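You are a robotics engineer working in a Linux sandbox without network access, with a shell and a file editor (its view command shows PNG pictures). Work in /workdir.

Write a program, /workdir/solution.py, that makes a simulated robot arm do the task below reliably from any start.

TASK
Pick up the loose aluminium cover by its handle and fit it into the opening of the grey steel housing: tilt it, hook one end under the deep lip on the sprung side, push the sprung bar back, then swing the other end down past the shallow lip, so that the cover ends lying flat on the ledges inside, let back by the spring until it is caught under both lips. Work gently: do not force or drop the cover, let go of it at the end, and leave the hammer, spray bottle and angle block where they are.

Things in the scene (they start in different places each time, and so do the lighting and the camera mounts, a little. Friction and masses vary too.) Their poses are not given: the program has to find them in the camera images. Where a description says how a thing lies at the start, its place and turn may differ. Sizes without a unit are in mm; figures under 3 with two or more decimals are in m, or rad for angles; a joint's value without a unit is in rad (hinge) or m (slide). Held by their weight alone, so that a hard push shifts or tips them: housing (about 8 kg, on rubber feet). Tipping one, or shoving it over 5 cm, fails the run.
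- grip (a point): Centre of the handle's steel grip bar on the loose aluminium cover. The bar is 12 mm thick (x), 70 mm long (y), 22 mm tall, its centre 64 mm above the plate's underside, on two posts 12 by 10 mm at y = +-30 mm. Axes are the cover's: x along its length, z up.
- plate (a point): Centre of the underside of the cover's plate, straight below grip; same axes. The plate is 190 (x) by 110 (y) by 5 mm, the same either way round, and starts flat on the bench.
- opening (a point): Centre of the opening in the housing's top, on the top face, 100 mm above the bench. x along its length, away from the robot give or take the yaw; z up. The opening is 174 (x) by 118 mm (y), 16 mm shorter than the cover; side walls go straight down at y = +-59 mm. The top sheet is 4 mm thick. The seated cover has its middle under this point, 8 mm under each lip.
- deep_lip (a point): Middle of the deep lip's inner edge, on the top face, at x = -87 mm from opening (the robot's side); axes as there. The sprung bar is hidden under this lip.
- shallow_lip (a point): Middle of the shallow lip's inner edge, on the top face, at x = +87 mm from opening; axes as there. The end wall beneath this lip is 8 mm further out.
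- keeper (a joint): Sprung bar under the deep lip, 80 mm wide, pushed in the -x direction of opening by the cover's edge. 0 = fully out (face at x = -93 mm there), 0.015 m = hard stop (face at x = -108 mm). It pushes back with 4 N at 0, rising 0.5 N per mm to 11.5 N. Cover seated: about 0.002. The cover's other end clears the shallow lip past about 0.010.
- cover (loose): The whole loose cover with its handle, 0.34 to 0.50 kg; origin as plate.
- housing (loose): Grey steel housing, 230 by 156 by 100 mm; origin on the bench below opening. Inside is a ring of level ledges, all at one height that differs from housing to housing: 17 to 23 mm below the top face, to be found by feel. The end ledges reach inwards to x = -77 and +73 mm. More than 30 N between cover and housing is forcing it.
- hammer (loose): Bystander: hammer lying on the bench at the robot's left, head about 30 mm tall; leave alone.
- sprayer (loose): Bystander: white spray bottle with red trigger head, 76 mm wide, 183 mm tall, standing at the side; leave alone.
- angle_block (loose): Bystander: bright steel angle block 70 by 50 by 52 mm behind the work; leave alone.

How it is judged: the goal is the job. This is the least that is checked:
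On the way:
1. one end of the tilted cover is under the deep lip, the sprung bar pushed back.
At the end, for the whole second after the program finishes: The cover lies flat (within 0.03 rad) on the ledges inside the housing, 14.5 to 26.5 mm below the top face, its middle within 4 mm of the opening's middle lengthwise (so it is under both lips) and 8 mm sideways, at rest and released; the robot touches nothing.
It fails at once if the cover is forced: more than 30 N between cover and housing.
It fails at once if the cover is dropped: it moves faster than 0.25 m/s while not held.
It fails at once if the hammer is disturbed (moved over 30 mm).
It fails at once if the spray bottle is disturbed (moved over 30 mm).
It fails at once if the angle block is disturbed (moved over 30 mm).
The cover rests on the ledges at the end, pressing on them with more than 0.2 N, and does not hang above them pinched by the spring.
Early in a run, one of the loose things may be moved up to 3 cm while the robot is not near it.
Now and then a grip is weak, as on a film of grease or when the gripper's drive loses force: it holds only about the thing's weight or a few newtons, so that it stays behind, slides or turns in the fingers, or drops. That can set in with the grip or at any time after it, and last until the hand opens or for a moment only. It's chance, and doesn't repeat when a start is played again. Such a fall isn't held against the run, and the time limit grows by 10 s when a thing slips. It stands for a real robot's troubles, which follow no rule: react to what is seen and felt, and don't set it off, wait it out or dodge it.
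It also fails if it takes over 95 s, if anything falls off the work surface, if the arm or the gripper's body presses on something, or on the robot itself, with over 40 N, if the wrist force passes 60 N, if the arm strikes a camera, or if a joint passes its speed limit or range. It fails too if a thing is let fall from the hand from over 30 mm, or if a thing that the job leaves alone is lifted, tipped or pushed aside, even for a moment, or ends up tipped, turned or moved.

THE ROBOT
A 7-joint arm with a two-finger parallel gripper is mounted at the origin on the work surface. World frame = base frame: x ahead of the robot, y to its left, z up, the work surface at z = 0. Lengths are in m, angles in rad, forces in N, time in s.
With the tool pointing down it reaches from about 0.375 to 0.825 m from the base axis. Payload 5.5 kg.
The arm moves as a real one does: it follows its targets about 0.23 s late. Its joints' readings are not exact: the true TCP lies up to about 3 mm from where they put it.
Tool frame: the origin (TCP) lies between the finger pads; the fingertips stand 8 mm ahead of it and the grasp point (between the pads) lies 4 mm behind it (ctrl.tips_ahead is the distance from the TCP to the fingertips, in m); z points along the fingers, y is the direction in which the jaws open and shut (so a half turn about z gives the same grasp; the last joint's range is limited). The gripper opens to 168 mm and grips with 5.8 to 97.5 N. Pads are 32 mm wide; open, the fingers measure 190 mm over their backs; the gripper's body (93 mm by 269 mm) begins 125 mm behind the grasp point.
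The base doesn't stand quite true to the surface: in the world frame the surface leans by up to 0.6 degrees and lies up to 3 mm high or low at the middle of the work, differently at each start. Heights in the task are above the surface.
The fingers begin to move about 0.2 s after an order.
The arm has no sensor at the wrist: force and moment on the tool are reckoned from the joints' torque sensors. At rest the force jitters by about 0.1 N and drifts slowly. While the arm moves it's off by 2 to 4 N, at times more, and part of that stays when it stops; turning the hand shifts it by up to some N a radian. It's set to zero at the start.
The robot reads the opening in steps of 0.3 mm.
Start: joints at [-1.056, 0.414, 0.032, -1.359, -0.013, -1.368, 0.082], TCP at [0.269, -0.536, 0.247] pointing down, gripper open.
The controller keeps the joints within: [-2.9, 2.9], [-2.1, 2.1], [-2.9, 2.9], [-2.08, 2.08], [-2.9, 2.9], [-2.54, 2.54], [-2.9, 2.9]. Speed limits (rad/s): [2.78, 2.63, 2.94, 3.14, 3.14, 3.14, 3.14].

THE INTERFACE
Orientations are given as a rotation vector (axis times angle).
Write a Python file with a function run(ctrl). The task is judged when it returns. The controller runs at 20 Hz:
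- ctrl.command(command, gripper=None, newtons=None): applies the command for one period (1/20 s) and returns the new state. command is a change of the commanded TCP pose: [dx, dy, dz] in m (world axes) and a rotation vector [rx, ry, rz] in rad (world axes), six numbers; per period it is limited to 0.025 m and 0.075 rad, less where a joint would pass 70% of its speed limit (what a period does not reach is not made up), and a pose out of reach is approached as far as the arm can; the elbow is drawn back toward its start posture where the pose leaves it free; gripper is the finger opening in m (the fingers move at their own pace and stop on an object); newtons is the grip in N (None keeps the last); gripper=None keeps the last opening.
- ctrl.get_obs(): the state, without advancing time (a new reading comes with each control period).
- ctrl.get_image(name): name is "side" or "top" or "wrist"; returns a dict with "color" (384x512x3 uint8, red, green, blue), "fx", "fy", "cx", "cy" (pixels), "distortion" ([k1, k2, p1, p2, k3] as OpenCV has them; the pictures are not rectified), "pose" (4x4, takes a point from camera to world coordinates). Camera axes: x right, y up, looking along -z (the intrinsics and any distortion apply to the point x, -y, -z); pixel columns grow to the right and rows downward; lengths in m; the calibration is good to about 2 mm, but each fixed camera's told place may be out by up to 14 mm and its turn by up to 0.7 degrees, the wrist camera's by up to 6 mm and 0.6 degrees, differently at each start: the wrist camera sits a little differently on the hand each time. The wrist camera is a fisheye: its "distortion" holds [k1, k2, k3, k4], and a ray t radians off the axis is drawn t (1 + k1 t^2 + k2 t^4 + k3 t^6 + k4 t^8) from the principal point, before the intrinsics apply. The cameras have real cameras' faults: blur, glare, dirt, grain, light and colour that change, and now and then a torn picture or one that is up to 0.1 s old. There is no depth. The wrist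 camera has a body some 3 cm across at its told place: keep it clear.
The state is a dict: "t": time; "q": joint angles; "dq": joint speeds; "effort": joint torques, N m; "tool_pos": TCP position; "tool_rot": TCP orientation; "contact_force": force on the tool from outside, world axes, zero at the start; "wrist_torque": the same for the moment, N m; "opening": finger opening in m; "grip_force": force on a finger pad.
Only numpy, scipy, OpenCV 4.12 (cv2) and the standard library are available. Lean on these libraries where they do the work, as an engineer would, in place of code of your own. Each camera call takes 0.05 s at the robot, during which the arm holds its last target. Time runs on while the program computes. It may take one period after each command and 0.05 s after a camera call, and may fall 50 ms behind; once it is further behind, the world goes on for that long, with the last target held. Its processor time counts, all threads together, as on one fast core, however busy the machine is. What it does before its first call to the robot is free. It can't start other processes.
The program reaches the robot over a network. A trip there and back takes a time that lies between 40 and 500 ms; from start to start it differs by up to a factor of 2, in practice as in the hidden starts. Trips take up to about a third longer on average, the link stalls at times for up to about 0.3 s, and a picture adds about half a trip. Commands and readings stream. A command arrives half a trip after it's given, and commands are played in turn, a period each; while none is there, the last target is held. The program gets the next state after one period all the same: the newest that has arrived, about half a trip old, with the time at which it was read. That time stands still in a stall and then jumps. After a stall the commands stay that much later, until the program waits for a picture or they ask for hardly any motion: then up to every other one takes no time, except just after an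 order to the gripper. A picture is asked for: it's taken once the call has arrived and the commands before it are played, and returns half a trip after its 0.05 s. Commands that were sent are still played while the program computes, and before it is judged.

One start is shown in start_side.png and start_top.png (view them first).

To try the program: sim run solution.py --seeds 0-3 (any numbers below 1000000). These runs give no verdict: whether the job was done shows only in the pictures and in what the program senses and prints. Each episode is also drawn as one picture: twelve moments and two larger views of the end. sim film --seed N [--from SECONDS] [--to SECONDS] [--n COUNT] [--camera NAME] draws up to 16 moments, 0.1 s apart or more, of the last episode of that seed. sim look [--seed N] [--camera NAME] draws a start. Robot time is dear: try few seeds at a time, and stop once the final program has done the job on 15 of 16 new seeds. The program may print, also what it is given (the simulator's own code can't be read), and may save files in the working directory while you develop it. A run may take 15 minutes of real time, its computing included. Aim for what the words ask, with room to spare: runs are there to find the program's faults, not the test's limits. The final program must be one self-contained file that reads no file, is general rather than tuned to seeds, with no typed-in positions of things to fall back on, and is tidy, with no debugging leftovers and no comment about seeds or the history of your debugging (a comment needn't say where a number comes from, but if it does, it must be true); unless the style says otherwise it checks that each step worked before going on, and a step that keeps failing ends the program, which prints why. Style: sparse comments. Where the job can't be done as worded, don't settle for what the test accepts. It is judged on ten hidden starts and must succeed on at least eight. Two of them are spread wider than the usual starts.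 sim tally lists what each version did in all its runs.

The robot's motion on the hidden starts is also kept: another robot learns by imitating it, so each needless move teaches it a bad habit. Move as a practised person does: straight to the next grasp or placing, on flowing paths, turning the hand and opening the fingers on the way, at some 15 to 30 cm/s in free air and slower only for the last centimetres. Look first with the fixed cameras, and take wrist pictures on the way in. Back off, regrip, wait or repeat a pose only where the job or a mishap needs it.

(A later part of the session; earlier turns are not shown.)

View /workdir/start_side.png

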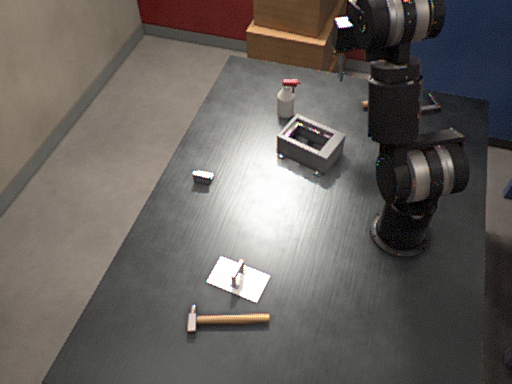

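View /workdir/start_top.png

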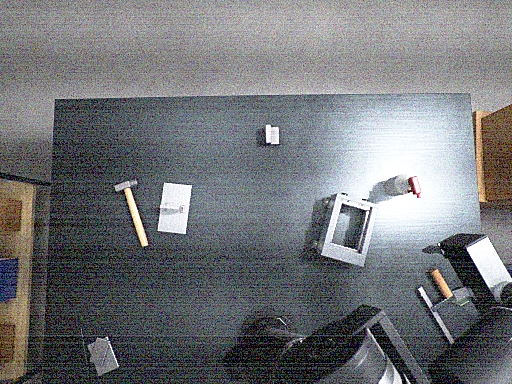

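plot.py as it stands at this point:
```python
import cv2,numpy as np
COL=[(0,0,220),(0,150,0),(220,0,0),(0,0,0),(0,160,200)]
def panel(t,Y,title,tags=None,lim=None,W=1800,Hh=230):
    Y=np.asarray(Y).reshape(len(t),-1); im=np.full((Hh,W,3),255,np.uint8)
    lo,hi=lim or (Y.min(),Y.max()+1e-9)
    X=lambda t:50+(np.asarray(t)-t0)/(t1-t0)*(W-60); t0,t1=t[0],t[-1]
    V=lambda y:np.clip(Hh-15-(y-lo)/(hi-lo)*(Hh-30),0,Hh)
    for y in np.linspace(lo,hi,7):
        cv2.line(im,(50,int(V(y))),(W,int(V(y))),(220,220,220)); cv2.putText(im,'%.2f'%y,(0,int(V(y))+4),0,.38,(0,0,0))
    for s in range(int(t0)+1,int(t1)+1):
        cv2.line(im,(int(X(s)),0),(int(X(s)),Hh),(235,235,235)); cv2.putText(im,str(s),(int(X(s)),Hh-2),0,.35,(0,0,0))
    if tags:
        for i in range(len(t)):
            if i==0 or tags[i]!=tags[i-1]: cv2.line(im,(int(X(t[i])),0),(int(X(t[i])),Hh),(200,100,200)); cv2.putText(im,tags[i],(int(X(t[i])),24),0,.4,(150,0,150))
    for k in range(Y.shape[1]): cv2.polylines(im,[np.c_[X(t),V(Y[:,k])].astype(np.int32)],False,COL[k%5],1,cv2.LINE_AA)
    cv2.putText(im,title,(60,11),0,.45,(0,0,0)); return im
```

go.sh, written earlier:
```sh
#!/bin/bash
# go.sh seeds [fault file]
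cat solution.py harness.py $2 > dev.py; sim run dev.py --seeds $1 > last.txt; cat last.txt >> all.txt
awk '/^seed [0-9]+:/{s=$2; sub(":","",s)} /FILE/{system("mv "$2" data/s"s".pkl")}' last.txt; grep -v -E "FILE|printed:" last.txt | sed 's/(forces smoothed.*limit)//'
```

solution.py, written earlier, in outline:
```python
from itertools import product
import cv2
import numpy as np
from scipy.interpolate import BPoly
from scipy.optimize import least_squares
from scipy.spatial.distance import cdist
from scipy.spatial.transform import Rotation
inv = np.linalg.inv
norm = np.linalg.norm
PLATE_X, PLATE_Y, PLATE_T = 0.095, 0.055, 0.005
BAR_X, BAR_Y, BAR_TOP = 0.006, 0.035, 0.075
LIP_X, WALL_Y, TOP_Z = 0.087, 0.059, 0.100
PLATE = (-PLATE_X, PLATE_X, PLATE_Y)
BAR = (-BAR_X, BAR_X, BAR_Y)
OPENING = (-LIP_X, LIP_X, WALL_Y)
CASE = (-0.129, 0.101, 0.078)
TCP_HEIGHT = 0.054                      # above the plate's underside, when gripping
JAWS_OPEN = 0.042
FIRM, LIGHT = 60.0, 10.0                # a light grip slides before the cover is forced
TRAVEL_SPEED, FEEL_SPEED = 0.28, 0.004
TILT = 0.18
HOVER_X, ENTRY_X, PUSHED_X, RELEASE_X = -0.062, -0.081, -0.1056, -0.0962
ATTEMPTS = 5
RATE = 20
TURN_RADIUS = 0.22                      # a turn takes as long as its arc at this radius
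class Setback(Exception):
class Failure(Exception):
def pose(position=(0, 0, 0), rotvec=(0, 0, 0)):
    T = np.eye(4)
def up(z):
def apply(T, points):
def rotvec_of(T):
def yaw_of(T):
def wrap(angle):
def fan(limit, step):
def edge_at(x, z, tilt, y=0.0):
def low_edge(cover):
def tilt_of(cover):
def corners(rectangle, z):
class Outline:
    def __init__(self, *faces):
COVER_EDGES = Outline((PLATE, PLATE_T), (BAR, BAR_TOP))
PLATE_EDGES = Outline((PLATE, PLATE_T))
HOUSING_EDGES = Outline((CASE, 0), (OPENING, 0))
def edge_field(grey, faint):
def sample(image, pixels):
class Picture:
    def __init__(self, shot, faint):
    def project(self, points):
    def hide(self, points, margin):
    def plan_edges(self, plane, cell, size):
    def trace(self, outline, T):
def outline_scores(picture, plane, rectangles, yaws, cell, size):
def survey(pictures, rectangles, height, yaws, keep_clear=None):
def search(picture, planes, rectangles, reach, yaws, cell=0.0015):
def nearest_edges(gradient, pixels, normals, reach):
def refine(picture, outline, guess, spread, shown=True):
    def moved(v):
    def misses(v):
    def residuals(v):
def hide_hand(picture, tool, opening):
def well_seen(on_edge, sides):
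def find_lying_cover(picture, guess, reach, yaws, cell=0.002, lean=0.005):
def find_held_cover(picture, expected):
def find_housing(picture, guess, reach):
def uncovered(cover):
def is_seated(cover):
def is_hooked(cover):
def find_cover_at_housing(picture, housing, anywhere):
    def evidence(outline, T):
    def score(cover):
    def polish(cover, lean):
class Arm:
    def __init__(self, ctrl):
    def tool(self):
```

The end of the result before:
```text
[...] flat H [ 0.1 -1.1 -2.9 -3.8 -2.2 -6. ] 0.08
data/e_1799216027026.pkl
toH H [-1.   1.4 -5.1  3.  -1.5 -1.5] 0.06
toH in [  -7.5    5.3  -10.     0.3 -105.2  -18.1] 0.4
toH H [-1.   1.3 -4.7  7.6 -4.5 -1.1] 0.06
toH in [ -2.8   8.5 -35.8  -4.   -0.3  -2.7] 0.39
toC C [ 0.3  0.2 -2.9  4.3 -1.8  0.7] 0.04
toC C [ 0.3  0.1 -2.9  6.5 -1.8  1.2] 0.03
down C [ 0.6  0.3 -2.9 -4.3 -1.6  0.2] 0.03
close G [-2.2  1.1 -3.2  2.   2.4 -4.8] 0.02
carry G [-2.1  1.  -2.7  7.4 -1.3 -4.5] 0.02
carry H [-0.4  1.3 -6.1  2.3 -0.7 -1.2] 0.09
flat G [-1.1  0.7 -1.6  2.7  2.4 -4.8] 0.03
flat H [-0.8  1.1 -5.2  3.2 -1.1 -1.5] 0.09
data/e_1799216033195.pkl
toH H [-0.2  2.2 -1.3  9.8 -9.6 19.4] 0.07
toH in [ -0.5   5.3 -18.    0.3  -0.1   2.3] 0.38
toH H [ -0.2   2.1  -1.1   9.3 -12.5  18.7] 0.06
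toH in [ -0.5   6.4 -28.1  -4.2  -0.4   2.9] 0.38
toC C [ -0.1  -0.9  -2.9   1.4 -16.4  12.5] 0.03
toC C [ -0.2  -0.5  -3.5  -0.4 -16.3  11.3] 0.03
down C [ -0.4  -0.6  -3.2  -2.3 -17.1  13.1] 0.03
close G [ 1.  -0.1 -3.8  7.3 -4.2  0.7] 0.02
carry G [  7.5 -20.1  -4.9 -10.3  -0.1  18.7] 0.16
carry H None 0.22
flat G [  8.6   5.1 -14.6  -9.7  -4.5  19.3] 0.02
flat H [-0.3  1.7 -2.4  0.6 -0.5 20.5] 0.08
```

```bash
cd /workdir; cat > show.py <<'E'
from solution import *; from plot import *
import pickle,sys
def draw(r,s=1.5):
    p=Picture(r['shot'],30)
    im=cv2.resize(cv2.convertScaleAbs(r['shot']['color'][...,::-1],alpha=1.3),None,fx=s,fy=s,interpolation=cv2.INTER_CUBIC)
    for k,(P,_) in enumerate(r['fits'][:3]):
        for u in p.project(P): cv2.circle(im,tuple((((u+.5)*s-.5)*16).astype(int)),8,[(0,0,255),(0,200,0),(255,80,0)][k],-1,cv2.LINE_AA,4)
    return im[int(60*s):int(320*s),int(130*s):int(470*s)].copy()
mode=sys.argv[1]; out=[]
for sd in sys.argv[2:]:
    d=pickle.load(open('data/s%s.pkl'%sd,'rb'))
    if mode=='p':
        for r in d['pics'][1:]:
            if r['name']=='wrist': im=draw(r); cv2.putText(im,sd+' '+r['tag'],(5,15),0,.5,(0,255,255)); out.append(im)
    else:
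        L=[l for l in d['log'] if l[5] is not None and l[0] not in('withdraw','inspect')] if mode=='f' else d['log']
        t=np.array([l[2]['t'] for l in L]); tags=[l[0] for l in L]
        if mode=='f':
            out.append(panel(t,[np.r_[l[3][:3,:3].T@(l[2]['contact_force']-l[5]),l[2]['grip_force']/10,l[2]['opening']*1e3] for l in L],sd+' load, grip/10, opening',tags,(-6,24)))
            C=[inv(l[3])@pose(l[2]['tool_pos'],l[2]['tool_rot'])@inv(l[4]) for l in L]
            out.append(panel(t,[np.r_[low_edge(c)*1e3+(81,-10,0),apply(c,(.095,0,0))[2]*1e3] for c in C],'x+81, y-10, z, far z',tags,(-27,-3)))
        else:
            out.append(panel(t,[np.r_[l[2]['contact_force'],l[2]['grip_force']/10,l[2]['opening']*1e3] for l in L],sd+' F',tags,(-12,24)))
            out.append(panel(t,[l[2]['tool_pos']-(.5,0,0) for l in L],'pos',tags))
if mode=='p':
    while len(out)%4: out.append(out[0]*0)
    cv2.imwrite('o.png',np.vstack([np.hstack(out[i:i+4]) for i in range(0,len(out),4)]))
else: cv2.imwrite('p.png',np.vstack(out))
E
./go.sh 0-3; python3 show.py p 0 1 2 3; python3 show.py f 0 1 2 3
```

View /workdir/p.png

View /workdir/o.png

```text
seed 0: stopped at 17.27 s: the force at the wrist passed 60 N (17.27 s, 0.48 s of it while the program computed)
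  peaks : {'wrist_N': 60.47, 'joint_speed': 0.22}
      10.5 measure_grip held [-0.   0.7 -1.7  6.8  1.7  5.3] H [ 495.3 -213.2   99.8    2.    -6.7 -281.1]
      13.0 feel_for_ledge edge [-79.5  -0.2 -15.3] tilt 0.180 load [1.7 0.  2. ] grip 60 11.6
      15.4 push_bar edge [-101.8   -0.6  -14.7] tilt 0.184 load [10.3 -2.   6.9] grip 60 11.6
      17.0 swing_down edge [-102.2   -0.8  -14.3] tilt 0.073 load [ 3.  -0.9 22.4] grip 60 11.6
    The far end caught on the shallow lip; pushing further.
      peak {'feel_for_ledge': 3, 'push_bar': 15, 'swing_down': 32, 'insert': 51}
seed 1: stopped at 18.47 s: the force at the wrist passed 60 N (18.47 s, 0.5 s of it while the program computed)
  peaks : {'wrist_N': 60.64, 'joint_speed': 0.31}
      9.8 measure_grip held [ 0.   0.2 -1.4 10.   2.4  0.8] H [548.3 270.7  98.2   4.2  -7.1 278. ]
      14.3 feel_for_ledge edge [-80.7  -0.2 -22.1] tilt 0.181 load [ 1.7 -0.2  3.4] grip 60 11.6
      16.6 push_bar edge [-100.9    0.   -21.2] tilt 0.185 load [ 9.6 -1.4  7. ] grip 60 11.6
      18.1 swing_down edge [-101.5    0.4  -20.9] tilt 0.095 load [ 3.1  2.3 16.8] grip 60 11.6
    The far end caught on the shallow lip; pushing further.
      peak {'feel_for_ledge': 4, 'push_bar': 17, 'swing_down': 30, 'insert': 42}
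seed 2: ran (24.74 s, 0.62 s of it while the program computed)
  peaks : {'wrist_N': 17.51, 'joint_speed': 0.27}
      11.9 measure_grip held [-0.   0.8 -0.4  1.3  1.9 -3.7] H [ 574.3 -218.    95.4   10.5   -4.3 -246.2]
      16.1 feel_for_ledge edge [-80.6  -0.3 -20.4] tilt 0.181 load [-0.2  2.8  3.8] grip 60 11.6
      18.4 push_bar edge [-101.6   -0.7  -21. ] tilt 0.183 load [11.8  2.2 12. ] grip 60 11.6
      20.4 swing_down edge [-102.4   -0.2  -21.2] tilt 0.028 load [ 7.7 -2.   7.1] grip 60 11.6
      21.7 let_go edge [-97.2   0.2 -20. ] tilt 0.002 load [-0.4  1.8  2.2] grip 0 21.0
      23.3 inspect [ -0.1   0.5 -21.8  -1.9   1.3  -1.8]
    The cover is seated.
      peak {'feel_for_ledge': 5, 'push_bar': 21, 'swing_down': 17, 'insert': 13, 'let_go': 7}
seed 3: ran (22.46 s, 0.58 s of it while the program computed)
  peaks : {'wrist_N': 19.81, 'joint_speed': 0.23}
      9.0 measure_grip held [  0.    0.2  -1.8 -12.9   1.5   6. ] H [564.1 277.5  98.7   7.7  -5.5  52.9]
      13.6 feel_for_ledge edge [-81.3  -0.3 -23. ] tilt 0.180 load [-0.3 -0.1  2.4] grip 60 11.6
      15.9 push_bar edge [-103.2   -1.1  -23.5] tilt 0.182 load [10.6 -2.1  8.2] grip 60 11.6
      18.0 swing_down edge [-103.1   -0.4  -23.5] tilt 0.026 load [8.2 1.  7.7] grip 60 11.6
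      19.4 let_go edge [-97.5  -0.  -22.8] tilt 0.002 load [-0.2 -1.   5.2] grip 0 25.6
      20.9 inspect [ -0.9  -0.  -25.7  -8.3   0.4  -0.1]
    The cover is seated.
      peak {'feel_for_ledge': 3, 'push_bar': 15, 'swing_down': 14, 'insert': 13, 'let_go': 11}
seed 0 drawn, picture: /workdir/pics/film_20_0.png
seed 1 drawn, picture: /workdir/pics/film_20_1.png
seed 2 drawn, picture: /workdir/pics/film_20_2.png
seed 3 drawn, picture: /workdir/pics/film_20_3.png
4 run
```

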